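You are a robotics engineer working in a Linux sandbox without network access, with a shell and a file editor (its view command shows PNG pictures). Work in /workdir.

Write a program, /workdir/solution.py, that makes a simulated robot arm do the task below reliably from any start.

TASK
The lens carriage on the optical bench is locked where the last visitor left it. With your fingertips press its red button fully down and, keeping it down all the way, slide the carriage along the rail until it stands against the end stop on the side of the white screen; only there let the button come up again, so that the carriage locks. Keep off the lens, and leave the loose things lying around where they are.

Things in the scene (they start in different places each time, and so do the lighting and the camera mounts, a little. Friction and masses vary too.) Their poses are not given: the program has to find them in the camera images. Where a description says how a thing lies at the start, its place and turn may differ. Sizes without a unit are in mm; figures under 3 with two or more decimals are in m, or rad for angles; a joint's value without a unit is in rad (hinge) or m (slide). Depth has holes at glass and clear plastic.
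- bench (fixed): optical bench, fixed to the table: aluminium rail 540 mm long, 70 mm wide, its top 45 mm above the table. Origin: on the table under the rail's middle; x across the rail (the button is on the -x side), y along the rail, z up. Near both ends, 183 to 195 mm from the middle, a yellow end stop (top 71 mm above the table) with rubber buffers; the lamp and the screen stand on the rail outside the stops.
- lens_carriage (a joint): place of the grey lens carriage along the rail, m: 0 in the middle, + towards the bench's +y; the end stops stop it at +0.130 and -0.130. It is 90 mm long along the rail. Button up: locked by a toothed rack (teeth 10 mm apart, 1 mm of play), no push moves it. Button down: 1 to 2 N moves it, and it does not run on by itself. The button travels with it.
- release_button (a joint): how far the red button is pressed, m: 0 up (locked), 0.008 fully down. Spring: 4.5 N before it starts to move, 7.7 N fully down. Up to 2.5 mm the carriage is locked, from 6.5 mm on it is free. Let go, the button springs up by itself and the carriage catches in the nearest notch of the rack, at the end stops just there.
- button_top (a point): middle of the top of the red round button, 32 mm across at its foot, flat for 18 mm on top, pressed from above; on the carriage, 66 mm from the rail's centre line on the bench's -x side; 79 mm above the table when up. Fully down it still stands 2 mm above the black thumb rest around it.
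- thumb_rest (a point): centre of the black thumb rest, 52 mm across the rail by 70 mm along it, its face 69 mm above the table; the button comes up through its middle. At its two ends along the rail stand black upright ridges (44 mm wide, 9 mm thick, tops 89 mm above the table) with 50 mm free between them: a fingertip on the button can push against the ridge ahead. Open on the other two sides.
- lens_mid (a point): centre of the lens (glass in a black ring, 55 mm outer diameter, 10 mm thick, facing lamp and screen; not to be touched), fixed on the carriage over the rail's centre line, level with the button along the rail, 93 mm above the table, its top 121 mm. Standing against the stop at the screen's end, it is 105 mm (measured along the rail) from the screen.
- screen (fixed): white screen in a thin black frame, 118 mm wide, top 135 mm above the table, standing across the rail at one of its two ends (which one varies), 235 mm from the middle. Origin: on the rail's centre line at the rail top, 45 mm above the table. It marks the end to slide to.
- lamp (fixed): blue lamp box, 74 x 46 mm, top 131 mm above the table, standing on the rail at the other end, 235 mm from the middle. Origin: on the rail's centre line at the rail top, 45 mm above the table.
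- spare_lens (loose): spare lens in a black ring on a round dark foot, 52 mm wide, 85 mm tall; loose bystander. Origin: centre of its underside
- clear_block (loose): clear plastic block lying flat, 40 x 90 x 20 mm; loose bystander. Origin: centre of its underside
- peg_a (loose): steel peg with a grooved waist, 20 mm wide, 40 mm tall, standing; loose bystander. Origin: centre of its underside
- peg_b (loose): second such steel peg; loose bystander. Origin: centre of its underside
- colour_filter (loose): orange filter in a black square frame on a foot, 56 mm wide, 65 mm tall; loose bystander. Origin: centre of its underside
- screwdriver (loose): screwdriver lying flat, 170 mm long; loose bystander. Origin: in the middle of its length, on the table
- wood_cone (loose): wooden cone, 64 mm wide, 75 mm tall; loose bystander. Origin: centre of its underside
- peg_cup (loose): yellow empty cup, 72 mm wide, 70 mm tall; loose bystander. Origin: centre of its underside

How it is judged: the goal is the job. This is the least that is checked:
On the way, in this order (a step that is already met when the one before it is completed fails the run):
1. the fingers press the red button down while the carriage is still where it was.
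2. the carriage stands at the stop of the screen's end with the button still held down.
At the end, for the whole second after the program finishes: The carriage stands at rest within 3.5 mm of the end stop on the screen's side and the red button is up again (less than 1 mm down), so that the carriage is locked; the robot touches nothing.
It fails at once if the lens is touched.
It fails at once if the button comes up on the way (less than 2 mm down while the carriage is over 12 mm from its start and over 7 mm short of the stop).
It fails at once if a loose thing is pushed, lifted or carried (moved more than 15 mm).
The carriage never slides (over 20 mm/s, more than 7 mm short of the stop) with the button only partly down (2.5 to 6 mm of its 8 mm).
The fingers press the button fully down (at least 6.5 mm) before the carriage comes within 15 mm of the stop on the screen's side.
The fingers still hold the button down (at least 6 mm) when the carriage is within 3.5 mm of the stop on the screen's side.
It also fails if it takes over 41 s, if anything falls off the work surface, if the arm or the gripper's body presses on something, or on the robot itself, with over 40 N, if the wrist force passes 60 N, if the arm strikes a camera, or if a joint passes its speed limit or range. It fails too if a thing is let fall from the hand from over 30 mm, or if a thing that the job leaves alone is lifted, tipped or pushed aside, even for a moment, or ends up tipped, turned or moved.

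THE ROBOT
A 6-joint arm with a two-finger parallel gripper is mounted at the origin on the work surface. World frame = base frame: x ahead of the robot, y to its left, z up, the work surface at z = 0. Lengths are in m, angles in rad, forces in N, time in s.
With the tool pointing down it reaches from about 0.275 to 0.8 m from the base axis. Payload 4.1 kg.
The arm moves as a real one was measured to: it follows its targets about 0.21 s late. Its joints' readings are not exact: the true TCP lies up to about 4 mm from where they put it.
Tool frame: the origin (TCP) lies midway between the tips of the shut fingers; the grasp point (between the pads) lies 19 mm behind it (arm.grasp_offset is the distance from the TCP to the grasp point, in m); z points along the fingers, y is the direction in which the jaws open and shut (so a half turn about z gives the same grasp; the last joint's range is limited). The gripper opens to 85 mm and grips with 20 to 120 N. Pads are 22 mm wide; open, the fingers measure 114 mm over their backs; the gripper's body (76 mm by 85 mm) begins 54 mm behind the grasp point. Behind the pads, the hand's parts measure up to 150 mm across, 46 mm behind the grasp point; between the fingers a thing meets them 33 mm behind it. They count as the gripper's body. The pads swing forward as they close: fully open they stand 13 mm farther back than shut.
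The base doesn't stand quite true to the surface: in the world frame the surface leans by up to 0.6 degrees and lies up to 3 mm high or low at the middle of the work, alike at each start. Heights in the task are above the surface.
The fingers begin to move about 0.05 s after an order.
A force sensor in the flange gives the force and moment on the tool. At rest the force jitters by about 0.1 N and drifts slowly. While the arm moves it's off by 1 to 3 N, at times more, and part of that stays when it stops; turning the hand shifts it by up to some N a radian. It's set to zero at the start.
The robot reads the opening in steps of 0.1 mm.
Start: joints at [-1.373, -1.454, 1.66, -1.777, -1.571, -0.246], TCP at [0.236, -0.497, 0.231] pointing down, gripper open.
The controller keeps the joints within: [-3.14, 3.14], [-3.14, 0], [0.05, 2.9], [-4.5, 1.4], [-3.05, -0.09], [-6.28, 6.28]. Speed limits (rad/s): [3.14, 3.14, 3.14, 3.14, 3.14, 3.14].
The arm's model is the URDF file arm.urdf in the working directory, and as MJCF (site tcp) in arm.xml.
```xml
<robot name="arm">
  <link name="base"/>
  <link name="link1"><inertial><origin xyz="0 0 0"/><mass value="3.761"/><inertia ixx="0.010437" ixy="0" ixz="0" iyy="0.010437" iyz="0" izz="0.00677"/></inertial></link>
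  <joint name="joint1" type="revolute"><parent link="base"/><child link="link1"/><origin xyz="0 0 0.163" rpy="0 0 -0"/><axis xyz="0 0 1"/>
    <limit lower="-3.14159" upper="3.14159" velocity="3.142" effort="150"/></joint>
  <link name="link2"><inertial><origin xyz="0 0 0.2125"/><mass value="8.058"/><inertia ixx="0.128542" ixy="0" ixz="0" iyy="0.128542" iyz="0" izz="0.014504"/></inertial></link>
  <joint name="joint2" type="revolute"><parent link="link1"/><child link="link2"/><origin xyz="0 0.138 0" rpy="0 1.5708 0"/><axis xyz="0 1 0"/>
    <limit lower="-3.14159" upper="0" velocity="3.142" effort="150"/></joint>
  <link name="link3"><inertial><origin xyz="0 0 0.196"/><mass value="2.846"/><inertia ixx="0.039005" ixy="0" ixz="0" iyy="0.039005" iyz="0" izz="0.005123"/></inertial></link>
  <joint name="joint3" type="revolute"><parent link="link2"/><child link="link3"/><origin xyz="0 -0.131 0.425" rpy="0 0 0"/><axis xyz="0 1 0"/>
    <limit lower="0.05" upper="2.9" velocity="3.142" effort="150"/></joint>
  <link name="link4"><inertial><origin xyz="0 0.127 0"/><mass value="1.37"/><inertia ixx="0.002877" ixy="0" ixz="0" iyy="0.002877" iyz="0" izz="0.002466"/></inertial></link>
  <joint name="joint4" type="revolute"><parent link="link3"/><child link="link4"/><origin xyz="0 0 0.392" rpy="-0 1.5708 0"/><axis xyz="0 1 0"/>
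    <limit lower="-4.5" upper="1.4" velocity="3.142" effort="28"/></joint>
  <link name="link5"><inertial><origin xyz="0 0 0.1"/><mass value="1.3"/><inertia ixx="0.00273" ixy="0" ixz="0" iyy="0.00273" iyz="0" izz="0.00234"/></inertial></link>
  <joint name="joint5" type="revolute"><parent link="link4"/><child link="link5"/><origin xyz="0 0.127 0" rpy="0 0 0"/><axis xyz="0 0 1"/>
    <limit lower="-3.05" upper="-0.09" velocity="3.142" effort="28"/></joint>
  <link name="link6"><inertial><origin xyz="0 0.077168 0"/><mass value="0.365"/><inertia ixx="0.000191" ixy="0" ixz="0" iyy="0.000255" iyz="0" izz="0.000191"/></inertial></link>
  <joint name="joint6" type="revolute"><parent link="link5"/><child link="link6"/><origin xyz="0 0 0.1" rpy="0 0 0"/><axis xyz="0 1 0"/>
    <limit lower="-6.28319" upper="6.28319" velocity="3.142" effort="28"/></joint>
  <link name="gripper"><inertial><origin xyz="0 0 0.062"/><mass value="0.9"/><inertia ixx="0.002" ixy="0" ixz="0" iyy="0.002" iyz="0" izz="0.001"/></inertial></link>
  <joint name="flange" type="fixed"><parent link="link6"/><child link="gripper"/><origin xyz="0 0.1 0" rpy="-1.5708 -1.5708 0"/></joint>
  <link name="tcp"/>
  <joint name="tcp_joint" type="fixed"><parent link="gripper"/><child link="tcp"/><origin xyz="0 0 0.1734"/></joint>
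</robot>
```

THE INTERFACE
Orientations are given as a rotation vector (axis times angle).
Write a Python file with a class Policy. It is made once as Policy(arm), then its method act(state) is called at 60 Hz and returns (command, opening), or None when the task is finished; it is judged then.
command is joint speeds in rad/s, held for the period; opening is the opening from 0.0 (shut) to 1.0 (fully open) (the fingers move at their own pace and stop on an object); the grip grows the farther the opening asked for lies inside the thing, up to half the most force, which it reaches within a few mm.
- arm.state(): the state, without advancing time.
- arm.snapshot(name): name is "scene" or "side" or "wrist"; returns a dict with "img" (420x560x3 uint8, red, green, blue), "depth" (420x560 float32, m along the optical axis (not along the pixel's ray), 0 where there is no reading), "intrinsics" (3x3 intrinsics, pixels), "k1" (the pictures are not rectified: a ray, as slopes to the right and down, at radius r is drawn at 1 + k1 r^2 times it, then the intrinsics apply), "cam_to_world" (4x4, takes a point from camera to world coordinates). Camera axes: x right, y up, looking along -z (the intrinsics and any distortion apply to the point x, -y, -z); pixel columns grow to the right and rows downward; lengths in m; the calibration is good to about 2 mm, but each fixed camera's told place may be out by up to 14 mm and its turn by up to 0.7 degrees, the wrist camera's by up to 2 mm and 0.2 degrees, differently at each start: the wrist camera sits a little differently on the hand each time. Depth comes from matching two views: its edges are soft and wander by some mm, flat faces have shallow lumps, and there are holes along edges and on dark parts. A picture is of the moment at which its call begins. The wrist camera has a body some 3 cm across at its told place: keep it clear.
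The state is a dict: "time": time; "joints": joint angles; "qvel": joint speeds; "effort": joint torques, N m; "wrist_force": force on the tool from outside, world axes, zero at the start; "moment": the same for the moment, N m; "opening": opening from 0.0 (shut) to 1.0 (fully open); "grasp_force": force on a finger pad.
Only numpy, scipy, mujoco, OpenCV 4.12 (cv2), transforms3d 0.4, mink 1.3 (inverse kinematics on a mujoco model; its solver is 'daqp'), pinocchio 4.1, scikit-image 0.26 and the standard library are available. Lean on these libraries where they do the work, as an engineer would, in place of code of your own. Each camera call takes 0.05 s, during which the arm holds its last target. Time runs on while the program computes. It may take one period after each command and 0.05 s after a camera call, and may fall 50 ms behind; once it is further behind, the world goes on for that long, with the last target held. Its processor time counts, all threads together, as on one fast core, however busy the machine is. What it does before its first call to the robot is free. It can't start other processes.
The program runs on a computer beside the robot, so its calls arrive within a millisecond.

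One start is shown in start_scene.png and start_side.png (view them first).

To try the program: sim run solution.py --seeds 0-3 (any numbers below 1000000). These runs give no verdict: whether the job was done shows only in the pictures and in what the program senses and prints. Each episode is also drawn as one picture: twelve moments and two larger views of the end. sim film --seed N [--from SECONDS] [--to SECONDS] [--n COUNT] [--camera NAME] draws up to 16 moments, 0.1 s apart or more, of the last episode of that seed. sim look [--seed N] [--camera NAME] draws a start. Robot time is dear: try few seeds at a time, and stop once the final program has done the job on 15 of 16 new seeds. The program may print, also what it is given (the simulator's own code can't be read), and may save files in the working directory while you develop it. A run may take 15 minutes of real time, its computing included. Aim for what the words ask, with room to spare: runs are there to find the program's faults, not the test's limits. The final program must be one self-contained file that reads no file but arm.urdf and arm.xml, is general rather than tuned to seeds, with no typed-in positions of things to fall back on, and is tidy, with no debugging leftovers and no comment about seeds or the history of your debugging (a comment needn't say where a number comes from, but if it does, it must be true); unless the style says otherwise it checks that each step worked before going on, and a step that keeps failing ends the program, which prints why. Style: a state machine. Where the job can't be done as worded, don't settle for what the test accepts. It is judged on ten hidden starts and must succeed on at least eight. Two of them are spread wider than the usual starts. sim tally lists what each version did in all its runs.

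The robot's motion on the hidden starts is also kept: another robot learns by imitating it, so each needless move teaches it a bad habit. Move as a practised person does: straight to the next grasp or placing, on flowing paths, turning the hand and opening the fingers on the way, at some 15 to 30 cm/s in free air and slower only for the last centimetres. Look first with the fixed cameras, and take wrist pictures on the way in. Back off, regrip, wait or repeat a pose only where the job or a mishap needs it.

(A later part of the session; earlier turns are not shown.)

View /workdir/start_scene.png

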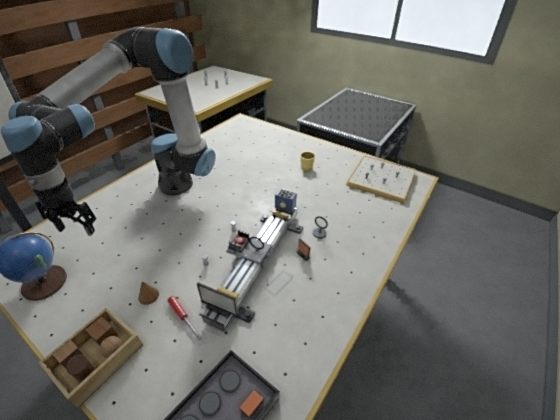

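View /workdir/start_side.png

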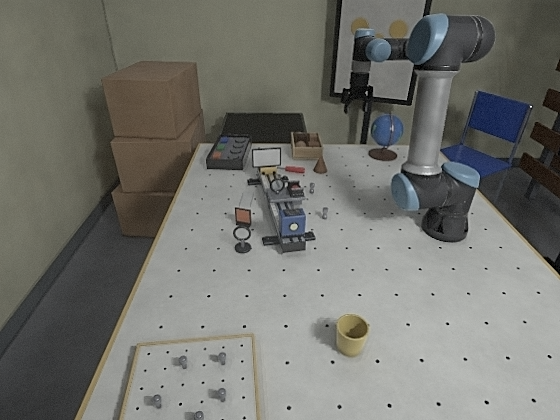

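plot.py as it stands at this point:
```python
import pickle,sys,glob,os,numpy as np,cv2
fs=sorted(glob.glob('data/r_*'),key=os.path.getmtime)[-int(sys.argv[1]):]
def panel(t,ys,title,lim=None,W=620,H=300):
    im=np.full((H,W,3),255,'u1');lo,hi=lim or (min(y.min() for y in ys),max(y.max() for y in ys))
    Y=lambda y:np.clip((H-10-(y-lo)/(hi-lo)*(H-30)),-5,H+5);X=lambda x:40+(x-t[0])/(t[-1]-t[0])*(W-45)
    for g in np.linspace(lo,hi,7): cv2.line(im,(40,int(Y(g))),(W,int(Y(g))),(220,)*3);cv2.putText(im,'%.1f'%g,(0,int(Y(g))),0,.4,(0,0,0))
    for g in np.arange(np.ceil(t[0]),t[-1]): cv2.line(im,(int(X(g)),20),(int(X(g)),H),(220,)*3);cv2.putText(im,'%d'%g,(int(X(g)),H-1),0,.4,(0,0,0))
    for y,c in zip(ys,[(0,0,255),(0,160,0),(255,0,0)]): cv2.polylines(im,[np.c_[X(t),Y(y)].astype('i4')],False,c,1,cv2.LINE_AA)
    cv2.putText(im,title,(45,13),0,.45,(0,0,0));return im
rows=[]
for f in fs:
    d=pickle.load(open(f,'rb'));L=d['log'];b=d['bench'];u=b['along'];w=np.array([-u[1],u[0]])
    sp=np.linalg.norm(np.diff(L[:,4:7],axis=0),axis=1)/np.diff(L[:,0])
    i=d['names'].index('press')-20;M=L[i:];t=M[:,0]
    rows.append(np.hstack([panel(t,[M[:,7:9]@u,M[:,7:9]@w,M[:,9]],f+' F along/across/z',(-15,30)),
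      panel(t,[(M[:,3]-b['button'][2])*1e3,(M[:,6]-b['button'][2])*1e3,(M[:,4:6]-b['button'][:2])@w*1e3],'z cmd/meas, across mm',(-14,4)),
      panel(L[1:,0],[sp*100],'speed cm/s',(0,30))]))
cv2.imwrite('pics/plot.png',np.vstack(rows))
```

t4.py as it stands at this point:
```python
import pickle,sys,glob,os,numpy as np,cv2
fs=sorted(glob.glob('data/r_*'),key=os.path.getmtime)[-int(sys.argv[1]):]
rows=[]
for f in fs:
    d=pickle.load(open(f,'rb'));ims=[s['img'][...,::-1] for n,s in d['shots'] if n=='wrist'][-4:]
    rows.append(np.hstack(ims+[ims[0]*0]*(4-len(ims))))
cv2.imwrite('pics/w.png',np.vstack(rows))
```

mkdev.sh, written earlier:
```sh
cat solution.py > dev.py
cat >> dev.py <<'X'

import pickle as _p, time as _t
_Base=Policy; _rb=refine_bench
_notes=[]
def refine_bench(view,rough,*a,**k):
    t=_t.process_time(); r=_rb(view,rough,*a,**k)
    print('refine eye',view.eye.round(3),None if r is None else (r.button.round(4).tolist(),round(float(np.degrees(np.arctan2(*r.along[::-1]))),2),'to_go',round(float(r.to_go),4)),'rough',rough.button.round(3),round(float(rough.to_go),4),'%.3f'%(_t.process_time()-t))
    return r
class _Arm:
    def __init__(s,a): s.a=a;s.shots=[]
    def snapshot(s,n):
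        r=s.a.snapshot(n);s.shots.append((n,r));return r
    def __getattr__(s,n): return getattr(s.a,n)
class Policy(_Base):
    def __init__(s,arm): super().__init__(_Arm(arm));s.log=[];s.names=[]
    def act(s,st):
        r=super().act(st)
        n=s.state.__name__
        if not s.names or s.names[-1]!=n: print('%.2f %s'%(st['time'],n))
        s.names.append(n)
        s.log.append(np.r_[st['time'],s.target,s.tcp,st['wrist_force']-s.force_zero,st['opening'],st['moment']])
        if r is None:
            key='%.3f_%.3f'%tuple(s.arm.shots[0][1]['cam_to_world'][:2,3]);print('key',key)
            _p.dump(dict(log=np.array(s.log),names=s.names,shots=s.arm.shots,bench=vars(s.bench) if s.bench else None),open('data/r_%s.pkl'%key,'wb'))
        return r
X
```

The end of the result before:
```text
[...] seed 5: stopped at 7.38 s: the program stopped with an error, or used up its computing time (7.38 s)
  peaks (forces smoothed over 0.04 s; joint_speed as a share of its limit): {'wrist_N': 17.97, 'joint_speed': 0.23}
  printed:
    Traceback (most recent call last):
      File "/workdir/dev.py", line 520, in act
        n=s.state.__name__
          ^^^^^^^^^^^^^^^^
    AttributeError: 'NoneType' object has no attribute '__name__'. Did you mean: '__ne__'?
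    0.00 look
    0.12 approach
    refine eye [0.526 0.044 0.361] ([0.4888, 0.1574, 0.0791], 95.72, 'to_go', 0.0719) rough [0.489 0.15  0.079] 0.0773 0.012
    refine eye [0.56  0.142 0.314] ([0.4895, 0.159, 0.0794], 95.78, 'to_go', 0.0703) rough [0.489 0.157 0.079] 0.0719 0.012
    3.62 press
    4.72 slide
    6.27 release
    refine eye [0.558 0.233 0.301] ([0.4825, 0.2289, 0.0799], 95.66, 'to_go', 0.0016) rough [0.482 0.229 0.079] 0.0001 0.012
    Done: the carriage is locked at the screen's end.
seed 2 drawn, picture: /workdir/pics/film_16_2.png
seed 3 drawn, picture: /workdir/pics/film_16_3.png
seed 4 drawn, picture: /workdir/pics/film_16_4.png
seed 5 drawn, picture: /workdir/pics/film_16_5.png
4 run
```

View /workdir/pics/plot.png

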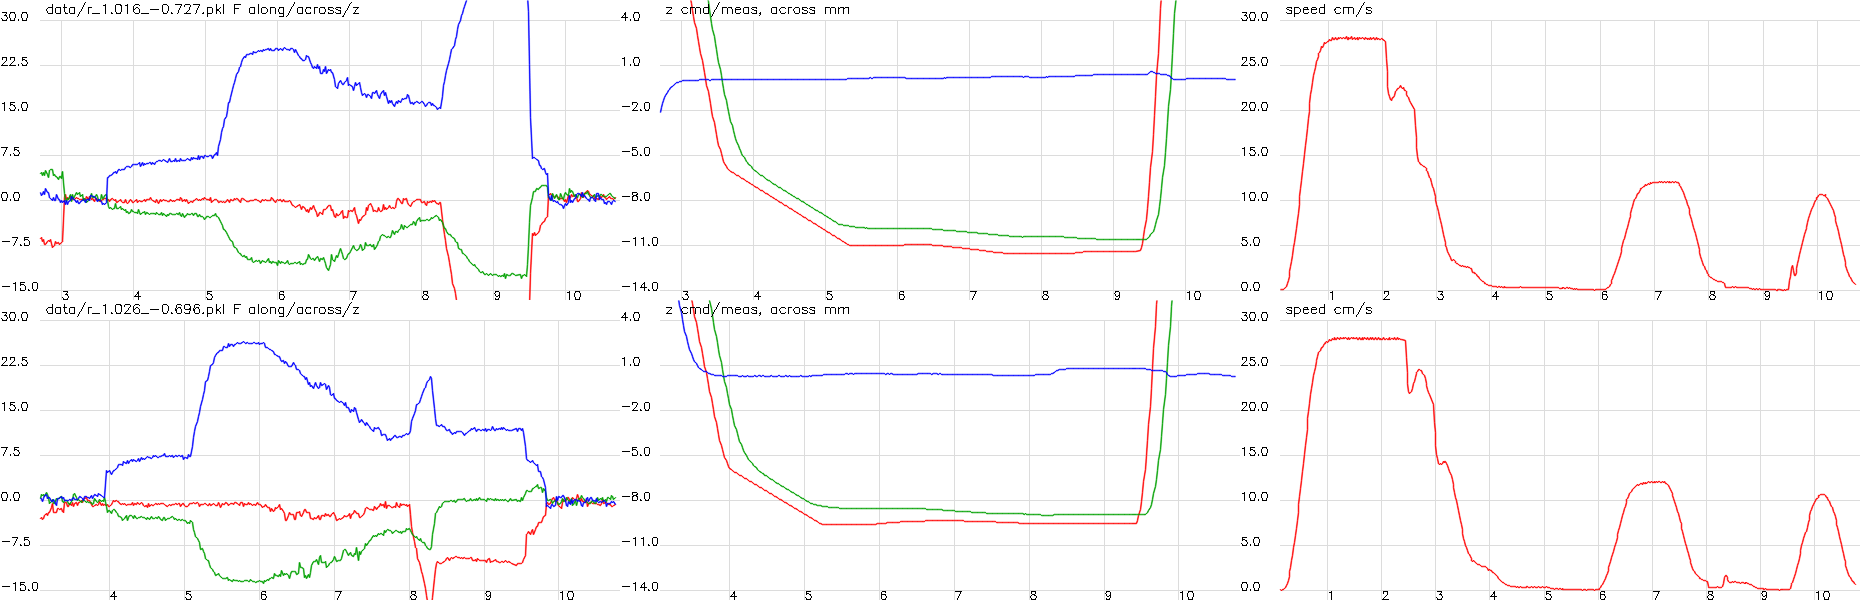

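```bash
cd /workdir; sed -i "s/n=s.state.__name__/n=getattr(s.state,'__name__','end')/" mkdev.sh; sh mkdev.sh; sim run dev.py --seeds 8-11; python3 plot.py 4; python3 t4.py 4
```

View /workdir/pics/plot.png

```text
seed 8: ran (9.17 s)
  peaks (forces smoothed over 0.04 s; joint_speed as a share of its limit): {'wrist_N': 19.48, 'joint_speed': 0.21}
  printed:
    0.00 look
    0.12 approach
    refine eye [ 0.564 -0.026  0.362] ([0.5299, 0.0805, 0.0792], 94.15, 'to_go', 0.1698) rough [0.539 0.077 0.079] 0.1625 0.006
    refine eye [0.602 0.067 0.315] ([0.5305, 0.0803, 0.0798], 94.22, 'to_go', 0.1699) rough [0.53  0.08  0.079] 0.1698 0.012
    3.45 press
    4.58 slide
    6.75 release
    refine eye [0.593 0.253 0.301] ([0.518, 0.2488, 0.0808], 94.28, 'to_go', 0.0004) rough [0.518 0.249 0.08 ] 0.0006 0.012
    Done: the carriage is locked at the screen's end.
    7.82 end
    key 1.047_-0.704
seed 9: ran (8.57 s)
  peaks (forces smoothed over 0.04 s; joint_speed as a share of its limit): {'wrist_N': 17.38, 'joint_speed': 0.22}
  printed:
    0.00 look
    0.12 approach
    refine eye [ 0.508 -0.044  0.363] ([0.4719, 0.0363, 0.0793], 115.39, 'to_go', 0.0911) rough [0.479 0.037 0.079] 0.0959 0.008
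    refine eye [0.539 0.049 0.315] ([0.4725, 0.0362, 0.0797], 115.27, 'to_go', 0.0899) rough [0.472 0.036 0.079] 0.0911 0.012
    3.23 press
    4.35 slide
    6.15 release
    refine eye [0.504 0.146 0.301] ([0.4339, 0.1167, 0.0802], 115.27, 'to_go', 0.0002) rough [0.434 0.118 0.08 ] -0.0 0.012
    Done: the carriage is locked at the screen's end.
    7.22 end
    key 1.012_-0.697
seed 10: ran (8.55 s)
  peaks (forces smoothed over 0.04 s; joint_speed as a share of its limit): {'wrist_N': 21.53, 'joint_speed': 0.2}
  printed:
    0.00 look
    0.12 approach
    refine eye [ 0.546 -0.125  0.364] ([0.5185, -0.0192, 0.077], -97.34, 'to_go', 0.1597) rough [ 0.528 -0.009  0.079] 0.1601 0.010
    refine eye [ 0.589 -0.044  0.312] ([0.5186, -0.0191, 0.0773], -97.28, 'to_go', 0.161) rough [ 0.518 -0.019  0.077] 0.1597 0.012
    3.18 press
    4.22 slide
    6.15 release
    refine eye [ 0.572 -0.194  0.298] ([0.4985, -0.1769, 0.077], -97.59, 'to_go', 0.0001) rough [ 0.498 -0.177  0.077] 0.0015 0.012
    Done: the carriage is locked at the screen's end.
    7.20 end
    key 1.012_-0.696
seed 11: ran (8.4 s)
  peaks (forces smoothed over 0.04 s; joint_speed as a share of its limit): {'wrist_N': 24.26, 'joint_speed': 0.2}
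  printed:
    0.00 look
    0.12 approach
    refine eye [ 0.454 -0.232  0.365] ([0.4484, -0.0667, 0.0765], 45.52, 'to_go', 0.1588) rough [ 0.452 -0.08   0.079] 0.1685 0.008
    refine eye [ 0.495 -0.138  0.311] ([0.448, -0.068, 0.0772], 45.52, 'to_go', 0.1595) rough [ 0.448 -0.067  0.077] 0.1588 0.011
    2.83 press
    3.80 slide
    6.00 release
    refine eye [ 0.611 -0.009  0.298] ([0.5595, 0.0452, 0.0781], 45.65, 'to_go', 0.0003) rough [0.56  0.046 0.077] -0.0006 0.012
    Done: the carriage is locked at the screen's end.
    7.05 end
    key 1.003_-0.690
seed 8 drawn, picture: /workdir/pics/film_20_8.png
seed 9 drawn, picture: /workdir/pics/film_20_9.png
seed 10 drawn, picture: /workdir/pics/film_20_10.png
seed 11 drawn, picture: /workdir/pics/film_20_11.png
4 run
```

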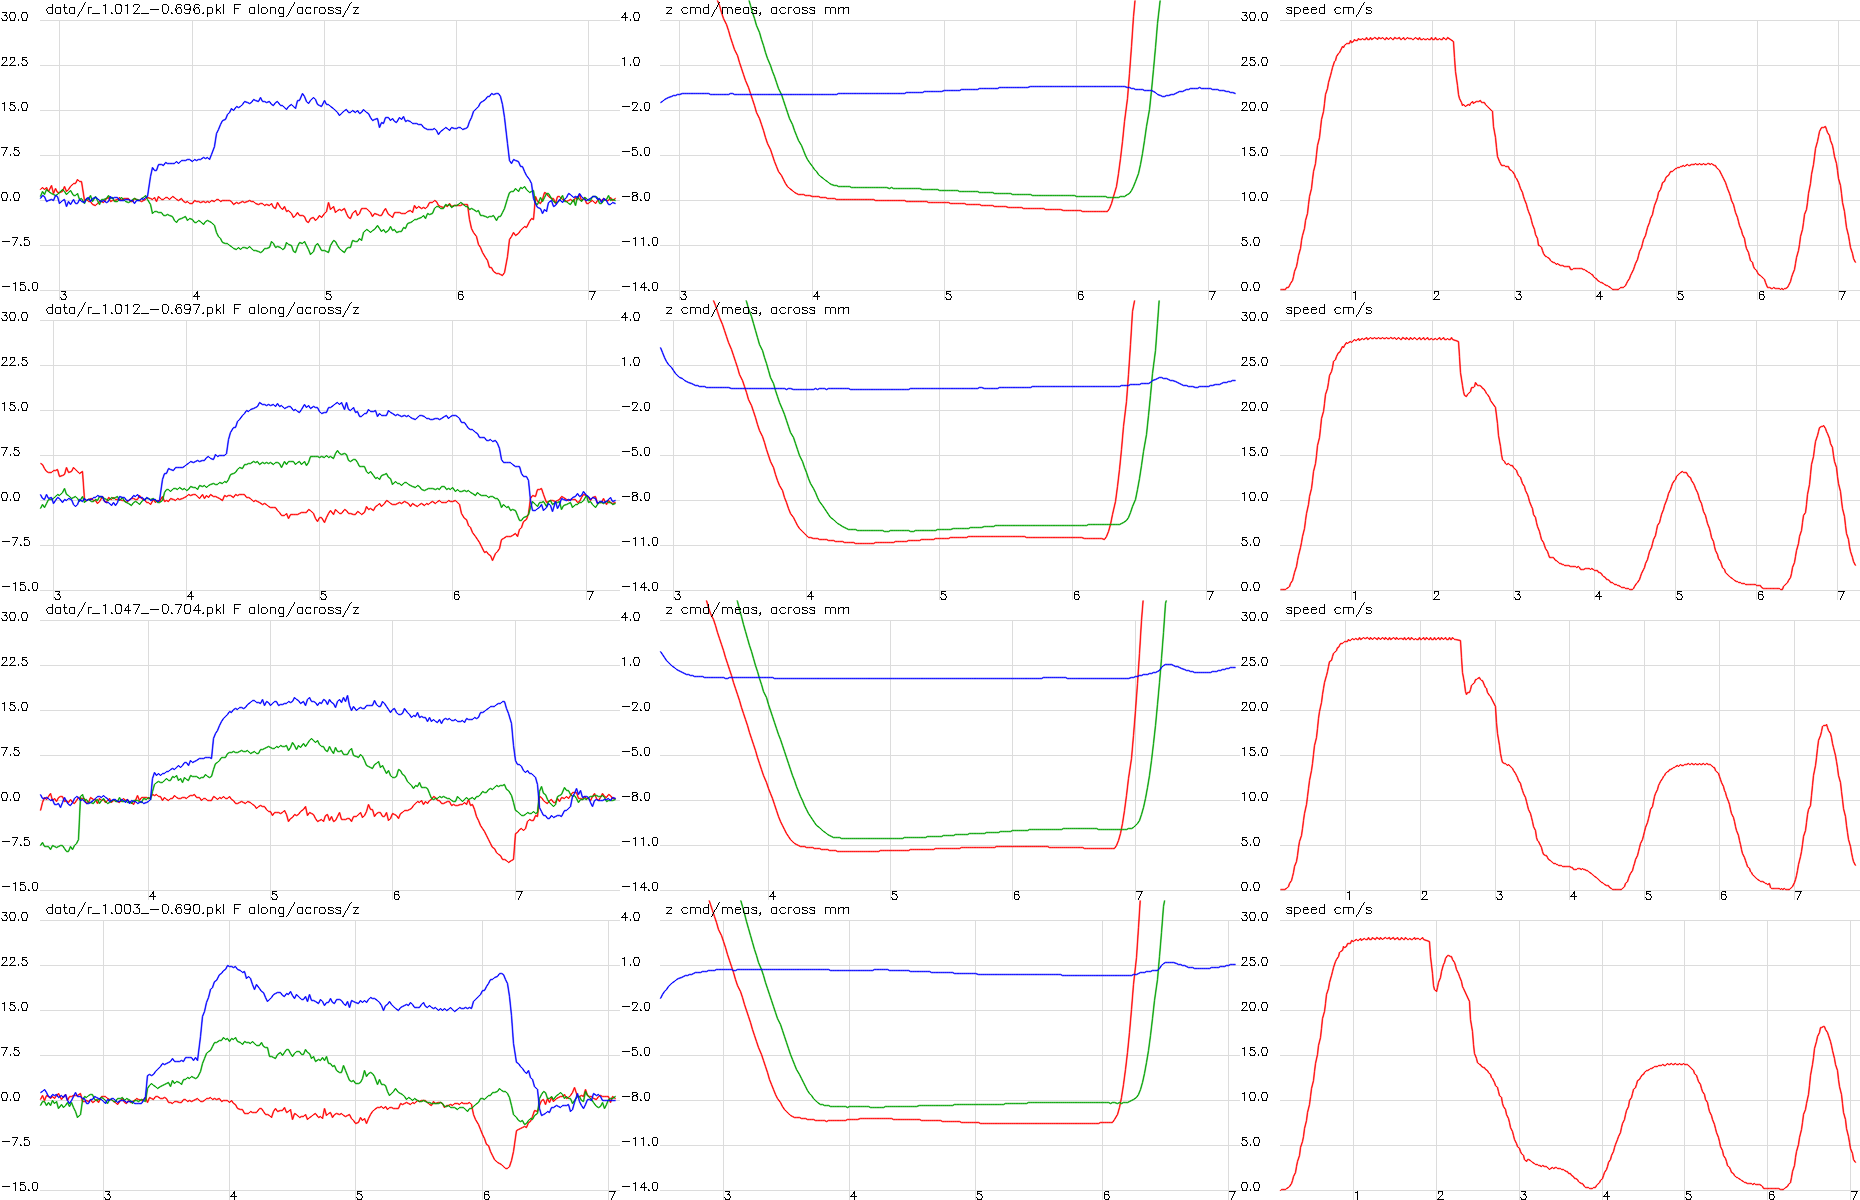

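```bash
cd /workdir; sim film --seed 11 --from 2.2 --to 7.2 --n 12 --camera side; cat > t6.py <<'E'
import pickle,glob,numpy as np,solution as S
for f in sorted(glob.glob('data/[sr]*')):
    d=pickle.load(open(f,'rb'));sh=[s for n,s in d['shots'][:2]] if 'shots' in d else [d['scene'],d['side']]
    V=[S.View(s) for s in sh]
    try:b=S.find_bench(V)
    except S.Failure as e: print(f,e);continue
    out=[]
    for v in V:
        al,ac=b.local(v.points);tall=(abs(ac)<.08)&(v.height>.09)&(v.height<.145)
        E=[tall&(abs(al-s*.235)<.05) for s in(1,-1)]
        lane=(abs(al)<.16)&(abs(abs(ac)-.066)<.03)&(v.height>.06)&(v.height<.1);near=np.linalg.norm(v.points[:,:2]-b.button[:2],axis=1)<.03
        r=lane&(v.redness>.06)
        out.append(([int(e.sum()) for e in E],[round(float(np.percentile(v.blueness[e],75)),2) for e in E],int((r&near).sum()),int((r&~near).sum())))
    print(f[5:],b.middle.round(2),round(np.degrees(np.arctan2(*b.along[::-1]))),round(b.to_go,3),out)
E
python3 t6.py
```

View /workdir/pics/film_20_11.png

```text
picture: /workdir/pics/part_0_11.png
r_1.003_-0.690.pkl [ 0.53 -0.1 ] 46 0.169 [([140, 316], [-0.0, 0.15], 57, 5), ([315, 245], [0.0, 0.13], 41, 9)]
r_1.012_-0.696.pkl [ 0.59 -0.05] -97 0.16 [([273, 275], [-0.0, 0.06], 48, 1), ([252, 489], [0.01, 0.09], 20, 0)]
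r_1.012_-0.697.pkl [0.55 0.03] 115 0.096 [([249, 425], [-0.01, 0.15], 52, 26), ([495, 269], [0.01, 0.14], 59, 1)]
r_1.016_-0.727.pkl [ 0.52 -0.03] -66 0.166 [([360, 211], [-0.0, 0.16], 79, 9), ([283, 480], [-0.0, 0.14], 56, 24)]
r_1.026_-0.696.pkl [0.57 0.06] -83 0.149 [([309, 234], [-0.01, 0.11], 47, 23), ([326, 613], [0.0, 0.14], 62, 6)]
r_1.047_-0.704.pkl [0.6  0.12] 96 0.162 [([213, 384], [0.0, 0.07], 40, 0), ([714, 273], [0.01, 0.12], 42, 10)]
s0.pkl [ 0.52 -0.06] -98 0.066 [([215, 239], [0.0, 0.07], 51, 2), ([286, 551], [0.01, 0.17], 47, 2)]
s1.pkl [ 0.52 -0.03] -66 0.166 [([360, 211], [-0.0, 0.16], 79, 9), ([283, 480], [-0.0, 0.14], 56, 24)]
s2.pkl [ 0.53 -0.01] -98 0.141 [([236, 236], [-0.0, 0.12], 68, 1), ([306, 560], [0.0, 0.17], 53, 1)]
s3.pkl [0.57 0.06] -83 0.149 [([309, 234], [-0.01, 0.11], 47, 23), ([326, 613], [0.0, 0.14], 62, 6)]
s4.pkl [ 0.52 -0.08] 95 0.076 [([253, 439], [-0.01, 0.07], 18, 0), ([531, 234], [0.0, 0.15], 53, 2)]
s5.pkl [0.56 0.1 ] 96 0.077 [([215, 386], [-0.02, 0.15], 50, 21), ([648, 263], [0.0, 0.17], 101, 5)]
s6.pkl [ 0.57 -0.02] -94 0.126 [([268, 257], [-0.0, 0.07], 56, 2), ([292, 581], [0.0, 0.15], 45, 3)]
s7.pkl [0.52 0.09] -95 0.156 [([215, 220], [-0.0, 0.07], 23, 19), ([330, 643], [0.0, 0.13], 66, 0)]
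```

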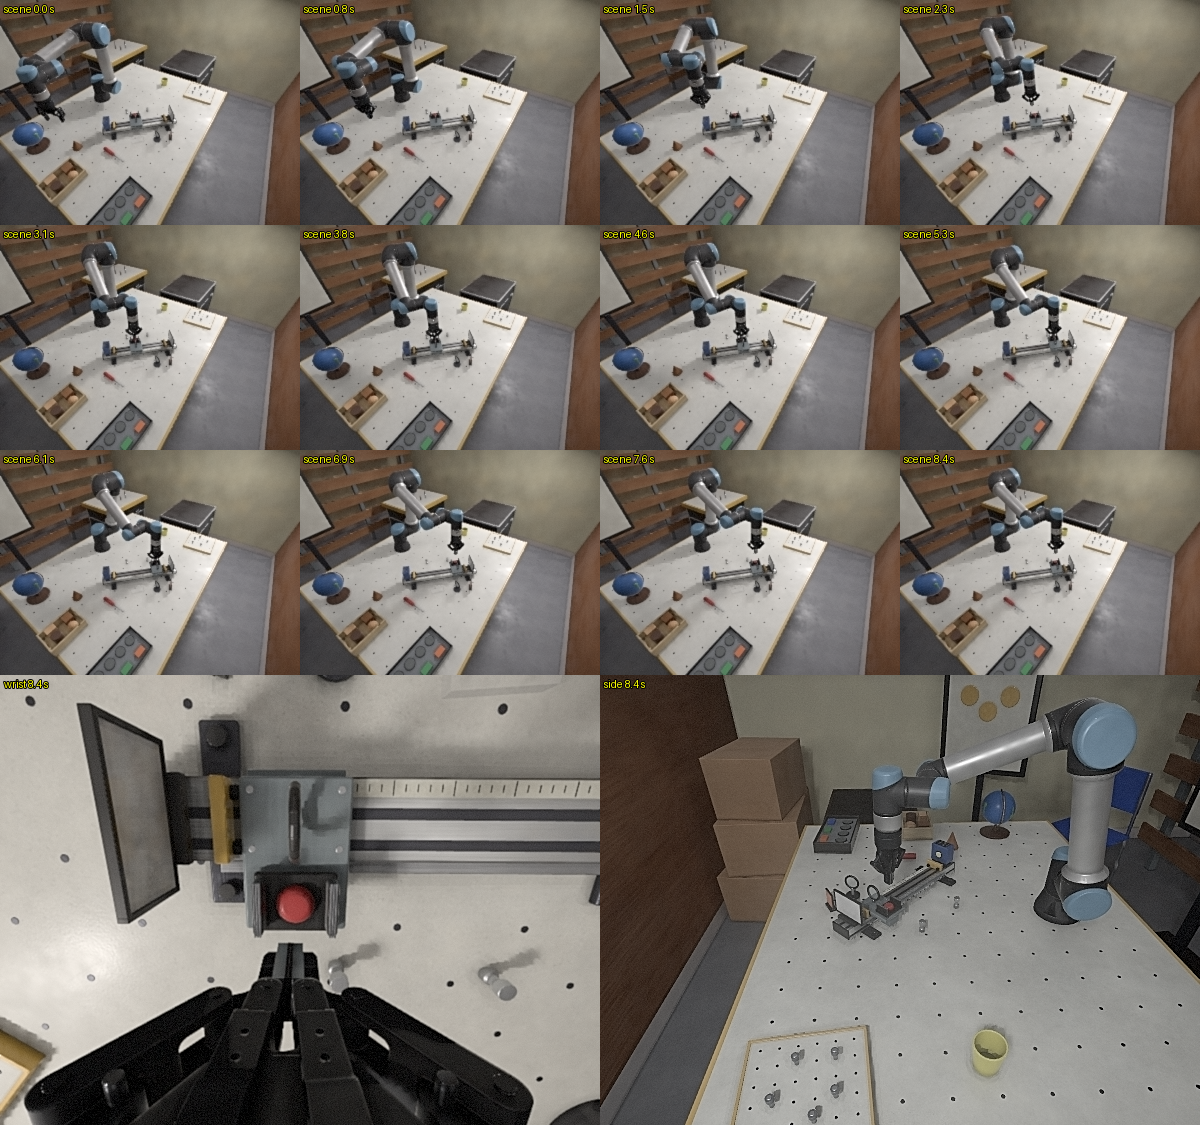

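View /workdir/pics/part_0_11.png

```bash
cd /workdir; cat solution.py
```

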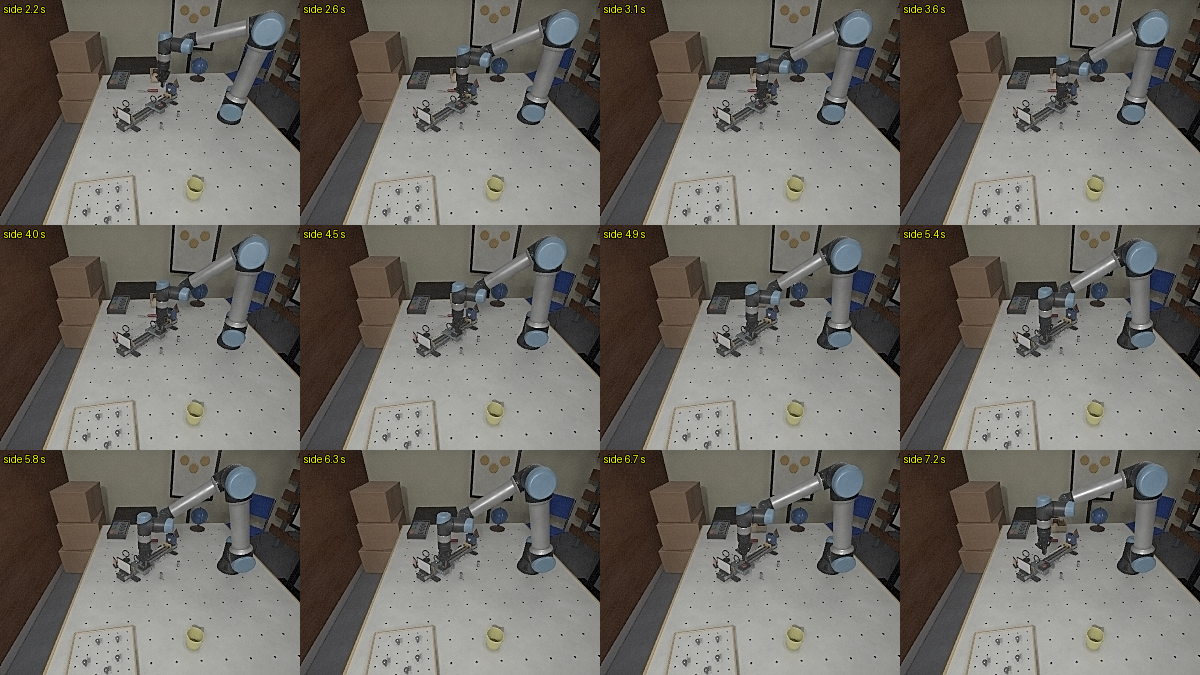

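```text
"""Press the lens carriage's button, slide it to the stop at the screen, let it lock.

States: look -> approach -> press -> slide -> release -> check (recover after a mishap).
The fixed cameras find the bench, wrist pictures taken on the way in refine it,
and the wrist force keeps the button down and tells when the stop is reached.
"""
from collections import deque
from dataclasses import dataclass

import cv2
import mujoco
import numpy as np
from scipy.spatial.transform import Rotation

DT = 1 / 60
UP = np.array([0.0, 0.0, 1.0])

# The bench (m). Heights are above the table, places are from the rail's middle.
RAIL_TOP = 0.045
END_PLACE = 0.235            # lamp and screen
STOP_OUTER_FACE = 0.195
STOP_TOP = 0.071
CARRIAGE_END = 0.130
BUTTON_ASIDE = 0.066
BUTTON_TOP = 0.079
BUTTON_RIM = 0.075           # height at which the domed button shows its outline
BUTTON_STROKE = 0.008

# Motion (m, m/s, m/s^2).
FREE_SPEED = 0.28
FREE_ACCEL = 0.6
FREE_BRAKE = 0.3
LOOK_DISTANCES = (0.18, 0.095)   # fingertips to button, for the wrist pictures on the way in
LOOK_HEIGHT = 0.11               # above the button, for a second look after a mishap
PRESS_START = 0.008              # the approach ends this far above the button
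PRESS_SPEED = 0.025
PRESS_BRAKE = 0.1
PRESS_GIVE = 0.0006              # the arm gives about this much under the holding force
SLIDE_SPEED = 0.14
SLIDE_ACCEL = 0.3
DOCK_SPEED = 0.005
DOCK_ZONE = 0.002                # at docking speed from this far before the stop as seen
STOP_WINDOW = 0.008              # the stop must be felt this near to where it was seen
MAX_JOINT_SPEED = 2.0            # rad/s
LIFT = 0.08                      # above the button, at the end

# Forces (N).
TOUCH_FORCE = 2.5
BOTTOMED_FORCE = 11.0            # well above the spring's 7.7 N
HOLD_FORCE = 15.0
SLACK_FORCE = 8.0
STOP_FORCE = 3.5                 # on top of the carriage's drag
JAM_FORCE = 10.0
FORCE_LIMIT = 42.0
YIELD_DOWN = 1.4e-4              # m/s per N of force error
YIELD_ASIDE = 0.8e-4

TRIES = 3


class Failure(Exception):
    """A step did not work and cannot be put right."""


def unit(angle):
    return np.array([np.cos(angle), np.sin(angle)])


def left_of(v):
    return np.array([-v[1], v[0]])


def ease(x):
    x = np.clip(x, 0.0, 1.0)
    return x * x * (3 - 2 * x)


# ---------------------------------------------------------------- perception

@dataclass
class Bench:
    middle: np.ndarray       # xy of the rail's middle
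    along: np.ndarray        # xy unit vector towards the screen
    button: np.ndarray       # xyz of the button's top
    slope: float = 0.0       # rise of the rail per metre towards the screen

    def local(self, points):
        """Places along and across the rail."""
        d = points[..., :2] - self.middle
        return d @ self.along, d @ left_of(self.along)

    @property
    def to_go(self):
        """Distance from the carriage's place to the stop at the screen."""
        return CARRIAGE_END - self.local(self.button)[0]


class View:
    """A picture as coloured points, with heights above the table plane fitted in it."""

    def __init__(self, shot, step=1):
        depth = shot["depth"][::step, ::step]
        v, u = np.nonzero((depth > 0) & (depth < 1.8))
        K, pose = shot["intrinsics"], shot["cam_to_world"]
        x, y = (u * step - K[0, 2]) / K[0, 0], (v * step - K[1, 2]) / K[1, 1]
        r2, scale = x * x + y * y, 1.0
        for _ in range(3):
            scale = 1 / (1 + shot["k1"] * r2 * scale * scale)
        rays = np.stack([x * scale, -y * scale, -np.ones_like(x)], 1) @ pose[:3, :3].T
        self.eye = pose[:3, 3]
        points = self.eye + rays * depth[v, u, None]
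        radius = np.hypot(points[:, 0], points[:, 1])
        keep = ((radius > 0.22) & (radius < 0.9) & (points[:, 0] > 0)
                & (points[:, 2] > -0.05) & (points[:, 2] < 0.17))
        if keep.sum() < 1000:
            raise Failure("a camera does not see the table")
        points, rays = points[keep], rays[keep]
        colour = shot["img"][v[keep] * step, u[keep] * step]

        sample = points[::7]
        basis = np.c_[sample[:, :2], np.ones(len(sample))]
        residual = sample[:, 2] - np.percentile(sample[:, 2], 35)
        for tolerance in (0.02, 0.01, 0.005, 0.004):
            table = np.abs(residual) < tolerance
            self.plane = np.linalg.lstsq(basis[table], sample[table, 2], rcond=None)[0]
            residual = sample[:, 2] - basis @ self.plane
        height = points[:, 2] - self.table_z(points)

        raised = height > 0.03
        self.points, self.rays, self.height = points[raised], rays[raised], height[raised]
        rgb = colour[raised] / np.median(colour[::7][table], axis=0)   # the table is white
        self.grey = rgb.mean(1)
        r, g, b = (rgb / (rgb.sum(1, keepdims=True) + 0.15)).T
        self.redness = r - np.maximum(g, b) - 1.5 * np.maximum(g - b, 0)
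        self.yellowness = np.minimum(r, g) - b
        self.blueness = b - r

    def table_z(self, points):
        return points[..., :2] @ self.plane[:2] + self.plane[2]

    def cast(self, mask, height):
        """Where the chosen pixels' rays meet a level above the table (sharper than depth)."""
        rays = self.rays[mask]
        drop = self.table_z(self.eye) + height - self.eye[2]
        return self.eye + rays * (drop / (rays[:, 2] - rays[:, :2] @ self.plane[:2]))[:, None]


def find_rail(xy):
    """Middle and direction of the best match to a free-standing 54 x 7 cm bar."""
    cells = np.unique(np.round(xy / 0.005), axis=0) * 0.005
    best = (-np.inf, None, None)
    for angle in np.radians(np.arange(0, 180, 2)):
        axes = np.array([unit(angle), left_of(unit(angle))])
        grid = np.zeros((200, 200), np.float32)
        np.add.at(grid, tuple(np.round(cells @ axes.T / 0.01).astype(int).T + 100), 1)
        score = (4 * cv2.boxFilter(grid, -1, (7, 55), normalize=False)
                 - cv2.boxFilter(grid, -1, (19, 65), normalize=False))
        peak = np.unravel_index(score.argmax(), score.shape)
        if score[peak] > best[0]:
            best = (score[peak], (np.array(peak) - 100) * 0.01 @ axes, axes[0])
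    return best[1:]


def find_bench(views):
    """Bench and button to about a centimetre, from the fixed cameras."""
    points, height, redness, blueness = (
        np.concatenate([getattr(view, name) for view in views])
        for name in ("points", "height", "redness", "blueness"))
    bench = Bench(*find_rail(points[height < 0.14, :2]), button=None)

    # Lamp and screen are the tall things on the rail's ends; the lamp is the bluer.
    for _ in range(2):
        along, across = bench.local(points)
        tall = (np.abs(across) < 0.08) & (height > 0.09) & (height < 0.145)
        ends = [tall & (np.abs(along - side * END_PLACE) < 0.05) for side in (1, -1)]
        if min(end.sum() for end in ends) < 20:
            raise Failure("the lamp and the screen were not found on the rail")
        ends.sort(key=lambda end: np.percentile(blueness[end], 75))
        screen, lamp = (np.percentile(points[end, :2], [10, 90], axis=0).mean(0) for end in ends)
        bench.middle = (screen + lamp) / 2
        bench.along = (screen - lamp) / np.linalg.norm(screen - lamp)
    if np.diff([np.percentile(blueness[end], 75) for end in ends])[0] < 0.03:
        raise Failure("the lamp cannot be told from the screen")

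    along, across = bench.local(points)
    lane = ((np.abs(along) < CARRIAGE_END + 0.03) & (np.abs(np.abs(across) - BUTTON_ASIDE) < 0.03)
            & (height > 0.06) & (height < 0.1))
    red = points[lane & (redness > 0.06), :2]
    if len(red) < 6:
        raise Failure("the red button was not found beside the rail")
    near = np.linalg.norm(red[:, None] - red, axis=2) < 0.025
    bench.button = np.r_[red[near[near.sum(1).argmax()]].mean(0), BUTTON_TOP]
    return bench


def find_button(view, guess):
    """The button's top from a wrist picture; None unless a red disc of its size is near the guess."""
    red = (view.redness > 0.1) & (view.height > 0.06) & (view.height < 0.095)
    centre = guess[:2]
    for reach in (0.05, 0.022, 0.02):
        disc = red & (np.linalg.norm(view.points[:, :2] - centre, axis=1) < reach)
        if disc.sum() < 100:
            return None
        disc &= view.redness > 0.5 * np.median(view.redness[disc])
        xy = view.cast(disc, BUTTON_RIM)[:, :2]
        centre = np.median(xy, axis=0)
    low, high = np.percentile(xy, [3, 97], axis=0)
    centre = (low + high) / 2
    top = np.linalg.norm(view.points[:, :2] - centre, axis=1) < 0.008
    if (high - low).min() < 0.02 or top.sum() < 10:
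        return None
    return np.r_[centre, np.median(view.points[top, 2])]


def refine_bench(view, rough):
    """Bench and button to a millimetre or two from a wrist picture; None if not all is in view."""
    button = find_button(view, rough.button)
    if button is None:
        return None
    aside = np.sign(rough.local(rough.button)[1]) * BUTTON_ASIDE
    along, across = rough.local(view.points)
    across -= rough.local(button)[1] - aside

    # The rail's dark grooves line up best when seen along its true direction.
    rail = (np.abs(along) < 0.17) & (np.abs(across) < 0.03) & (np.abs(view.height - RAIL_TOP) < 0.006)
    if rail.sum() < 1000:
        return None
    xy = view.cast(rail, RAIL_TOP)[::2, :2] - rough.middle
    shade = view.grey[rail][::2] - view.grey[rail].mean()

    def sharpness(angle):
        strip = ((xy @ left_of(unit(angle)) + 0.1) / 0.001).astype(int)
        return (np.bincount(strip, shade) ** 2 / np.maximum(np.bincount(strip), 1)).sum()

    angle = np.arctan2(rough.along[1], rough.along[0])
    for span in (4.0, 0.5):
        angle = max(angle + np.radians(np.linspace(-span, span, 17)), key=sharpness)
    direction = unit(angle)

    # The outer top edge of a yellow stop places the bench along the rail.
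    for side in (1, -1):
        zone = (np.abs(side * along - STOP_OUTER_FACE) < 0.045) & (np.abs(across) < 0.05)
        yellow = (view.yellowness[zone] > 0.08) & (view.height[zone] < STOP_TOP + 0.006)
        if yellow.sum() < 200:
            continue
        place = side * (view.cast(zone, STOP_TOP)[:, :2] - button[:2]) @ direction
        edge = np.percentile(place[yellow], 98)
        if (place > edge + 0.004).sum() < 100:      # cut off by the picture's border
            continue
        middle = button[:2] + side * (edge - STOP_OUTER_FACE) * direction - aside * left_of(direction)
        return Bench(middle, direction, button, view.plane[:2] @ direction)
    return None


# -------------------------------------------------------------------- motion

class Kinematics:
    def __init__(self):
        self.model = mujoco.MjModel.from_xml_path("arm.xml")
        self.data = mujoco.MjData(self.model)
        self.site = self.model.site("tcp").id

    def pose(self, joints):
        self.data.qpos[:] = joints
        mujoco.mj_kinematics(self.model, self.data)
        return self.data.site_xpos[self.site].copy(), self.data.site_xmat[self.site].reshape(3, 3).copy()

    def solve(self, joints, position, rotation):
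        """Joint angles for a pose close to that of the given ones."""
        jacobian = np.zeros((6, 6))
        for _ in range(2):
            p, r = self.pose(joints)
            mujoco.mj_comPos(self.model, self.data)
            mujoco.mj_jacSite(self.model, self.data, jacobian[:3], jacobian[3:], self.site)
            error = np.r_[position - p, Rotation.from_matrix(rotation @ r.T).as_rotvec()]
            joints = joints + np.linalg.solve(jacobian, error)
        return joints


class Swoop:
    """A curve that leaves level and arrives straight down, indexed by its length."""

    def __init__(self, start, end):
        above = np.r_[end[:2], start[2]]
        t = np.linspace(0, 1, 300)[:, None]
        self.points = (1 - t) ** 3 * start + 3 * t * (1 - t) * above + t ** 3 * end
        self.places = np.r_[0, np.cumsum(np.linalg.norm(np.diff(self.points, axis=0), axis=1))]
        self.length = self.places[-1]

    def at(self, place):
        return np.array([np.interp(place, self.places, axis) for axis in self.points.T])


def next_speed(speed, left, top, final, accel, brake):
    """One period of a speed profile that has come down to `final` when nothing is `left`."""
    return min(speed + accel * DT, top, np.sqrt(final ** 2 + 2 * brake * max(left, 0.0)))


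def hand_rotation(bench):
    """Fingers down, jaws along the rail, wrist camera over the rail: slimmest towards the lens."""
    x = np.r_[-np.sign(bench.local(bench.button)[1]) * left_of(bench.along), 0.0]
    return np.c_[x, np.cross(-UP, x), -UP]


# ------------------------------------------------------------- state machine

class Policy:
    """Each state is a generator: it moves the target, yields once a period, returns the next state."""

    def __init__(self, arm):
        self.arm = arm
        self.kinematics = Kinematics()
        self.joint_target = None
        self.target = self.rotation = None      # commanded TCP pose
        self.tcp = None                         # measured TCP position
        self.forces = deque(maxlen=30)
        self.force_zero = np.zeros(3)
        self.bench = None
        self.mishaps = 0
        self.state = self.look()

    def act(self, state):
        if self.joint_target is None:
            self.joint_target = np.array(state["joints"])
            self.target, self.rotation = self.kinematics.pose(self.joint_target)
        self.tcp = self.kinematics.pose(state["joints"])[0]
        self.forces.append(np.array(state["wrist_force"]))

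        while self.state is not None:
            try:
                next(self.state)
                return self.joint_speeds(), 0.0
            except StopIteration as done:
                self.state = done.value
            except Failure as failure:
                self.state = self.recover(failure)
        return None

    # Helpers.

    def joint_speeds(self):
        joints = self.kinematics.solve(self.joint_target, self.target, self.rotation)
        speeds = (joints - self.joint_target) / DT
        speeds /= max(1.0, np.abs(speeds).max() / MAX_JOINT_SPEED)
        self.joint_target = self.joint_target + speeds * DT
        return speeds

    def force(self, periods=3):
        force = np.mean(list(self.forces)[-periods:], axis=0) - self.force_zero
        if np.linalg.norm(force) > FORCE_LIMIT:
            raise Failure("the wrist force rose too high")
        return force

    def wrist_look(self):
        """Update the bench from a wrist picture; tells whether that worked."""
        seen = refine_bench(View(self.arm.snapshot("wrist")), self.bench)
        self.bench = seen or self.bench
        return seen is not None

    def hold_button(self):
        """One period of keeping the holding force on the button and easing off side loads."""
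        force = self.force()
        aside = np.r_[left_of(self.bench.along), 0.0]
        self.target = self.target + DT * (YIELD_DOWN * (force[2] - HOLD_FORCE) * UP
                                          + YIELD_ASIDE * (force @ aside) * aside)

    def rise(self, height):
        """Go straight up to a height above the button."""
        top, speed = self.bench.button[2] + height, 0.0
        while self.target[2] < top:
            speed = next_speed(speed, top - self.target[2], FREE_SPEED, 0.01, FREE_ACCEL, FREE_ACCEL)
            self.target = self.target + speed * DT * UP
            yield
        for _ in range(30):
            if self.tcp[2] > top - 0.003:
                break
            yield

    # States.

    def look(self):
        """Find the bench, the screen's end and the button with the fixed cameras."""
        self.bench = find_bench([View(self.arm.snapshot(name)) for name in ("scene", "side")])
        yield
        return self.approach()

    def approach(self):
        """Swoop down to just above the button, steering by wrist pictures taken on the way."""
        planned = self.bench.button + PRESS_START * UP
        path = Swoop(self.target, planned)
        start = self.rotation
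        turn = Rotation.from_matrix(hand_rotation(self.bench) @ start.T).as_rotvec()
        turn_length = max(path.length - 0.12, 0.5 * path.length)
        looks = list(LOOK_DISTANCES)
        place = speed = 0.0
        shift = np.zeros((2, 3))                # correction to the path, smoothed twice
        while place < path.length:
            if looks and np.linalg.norm(self.tcp - self.bench.button) < looks[0]:
                looks.pop(0)
                if not self.wrist_look() and not looks:
                    raise Failure("the wrist camera does not show the button, the rail and a stop")
            speed = next_speed(speed, path.length - place, FREE_SPEED, PRESS_SPEED, FREE_ACCEL, FREE_BRAKE)
            place += speed * DT
            shift[0] += 0.2 * (self.bench.button + PRESS_START * UP - planned - shift[0])
            shift[1] += 0.2 * (shift[0] - shift[1])
            self.target = path.at(place) + shift[1]
            self.rotation = Rotation.from_rotvec(ease(place / turn_length) * turn).as_matrix() @ start
            yield
        return self.press()

    def press(self):
        """Feel for the button's top, then push it through its stroke until it bottoms."""
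        top = self.bench.button[2]
        touched = False
        for _ in range(round(4.0 / DT)):
            if not touched:
                if self.tcp[2] > top + 0.005:   # the sensor's offset changes as the hand travels
                    self.force_zero = np.mean(list(self.forces)[-8:], axis=0)
                elif self.force(2)[2] > TOUCH_FORCE:
                    touched = True
                    top = min(self.tcp[2] + PRESS_SPEED * DT, top + 0.005)
            left = self.target[2] - (top - BUTTON_STROKE - PRESS_GIVE)
            bottomed = touched and self.force()[2] > BOTTOMED_FORCE
            if bottomed:
                if top - self.tcp[2] < BUTTON_STROKE - 0.0015:
                    raise Failure("the fingers met something hard before the button was down")
                return self.slide()
            if left > 0:
                speed = next_speed(PRESS_SPEED, left, PRESS_SPEED, 0.002, 0.0, PRESS_BRAKE)
                self.target = self.target - speed * DT * UP
            elif touched:
                self.hold_button()
            yield
        raise Failure("the button did not bottom" if touched else "the fingers did not meet the button")

    def slide(self):
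        """Draw the carriage along by its button until the end stop pushes back."""
        ahead = np.r_[self.bench.along, self.bench.slope]
        start, to_go = self.target, self.bench.to_go
        place = speed = stuck = 0.0
        while True:
            push = -self.force() @ ahead
            drag = -(np.median(self.forces, axis=0) - self.force_zero) @ ahead
            left = to_go - (self.tcp - start) @ ahead
            if left < STOP_WINDOW and (push - drag > STOP_FORCE or push > JAM_FORCE):
                return self.release()
            if left < -STOP_WINDOW:
                raise Failure("the end stop was not felt where it was seen")

            # Halt, still pressing, while the button is not firmly down or the carriage sticks.
            if self.force(6)[2] < SLACK_FORCE or push > JAM_FORCE:
                stuck += DT
                if stuck > 3.0:
                    raise Failure("the carriage does not slide freely")
                speed = max(speed - 4 * SLIDE_ACCEL * DT, 0.0)
            else:
                speed = next_speed(speed, to_go - DOCK_ZONE - place,
                                   SLIDE_SPEED, DOCK_SPEED, SLIDE_ACCEL, SLIDE_ACCEL)
            place += speed * DT
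            self.target = self.target + speed * DT * ahead
            self.hold_button()
            yield

    def release(self):
        """Let the button up while the carriage leans on the stop, and lift clear."""
        self.bench.button[:2] = self.tcp[:2]
        for _ in range(6):
            self.hold_button()
            yield
        yield from self.rise(LIFT)
        return self.check()

    def check(self):
        """See that the carriage stands at the stop with its button up."""
        top = self.bench.button[2]
        for _ in range(TRIES):
            if self.wrist_look():
                break
            yield
        else:
            print("Stopped: the end stop was felt, but the wrist camera cannot confirm the result.")
            return None
        if self.bench.to_go > 0.0035:
            raise Failure(f"the carriage stands {1000 * self.bench.to_go:.0f} mm short of the stop")
        if self.bench.button[2] < top - 0.002:
            raise Failure("the button did not come up")
        print("Done: the carriage is locked at the screen's end.")
        return None

    def recover(self, failure):
        """Get clear and start over from a fresh look, or give up after too many mishaps."""
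        self.mishaps += 1
        give_up = self.mishaps >= TRIES
        print(f"{'Giving up' if give_up else 'Trying again'}: {failure}.")
        if self.bench is None:
            return None if give_up else self.look()
        self.bench.button[:2] = self.tcp[:2]
        yield from self.rise(LOOK_HEIGHT)
        if give_up:
            return None
        self.wrist_look()
        return self.approach()
```

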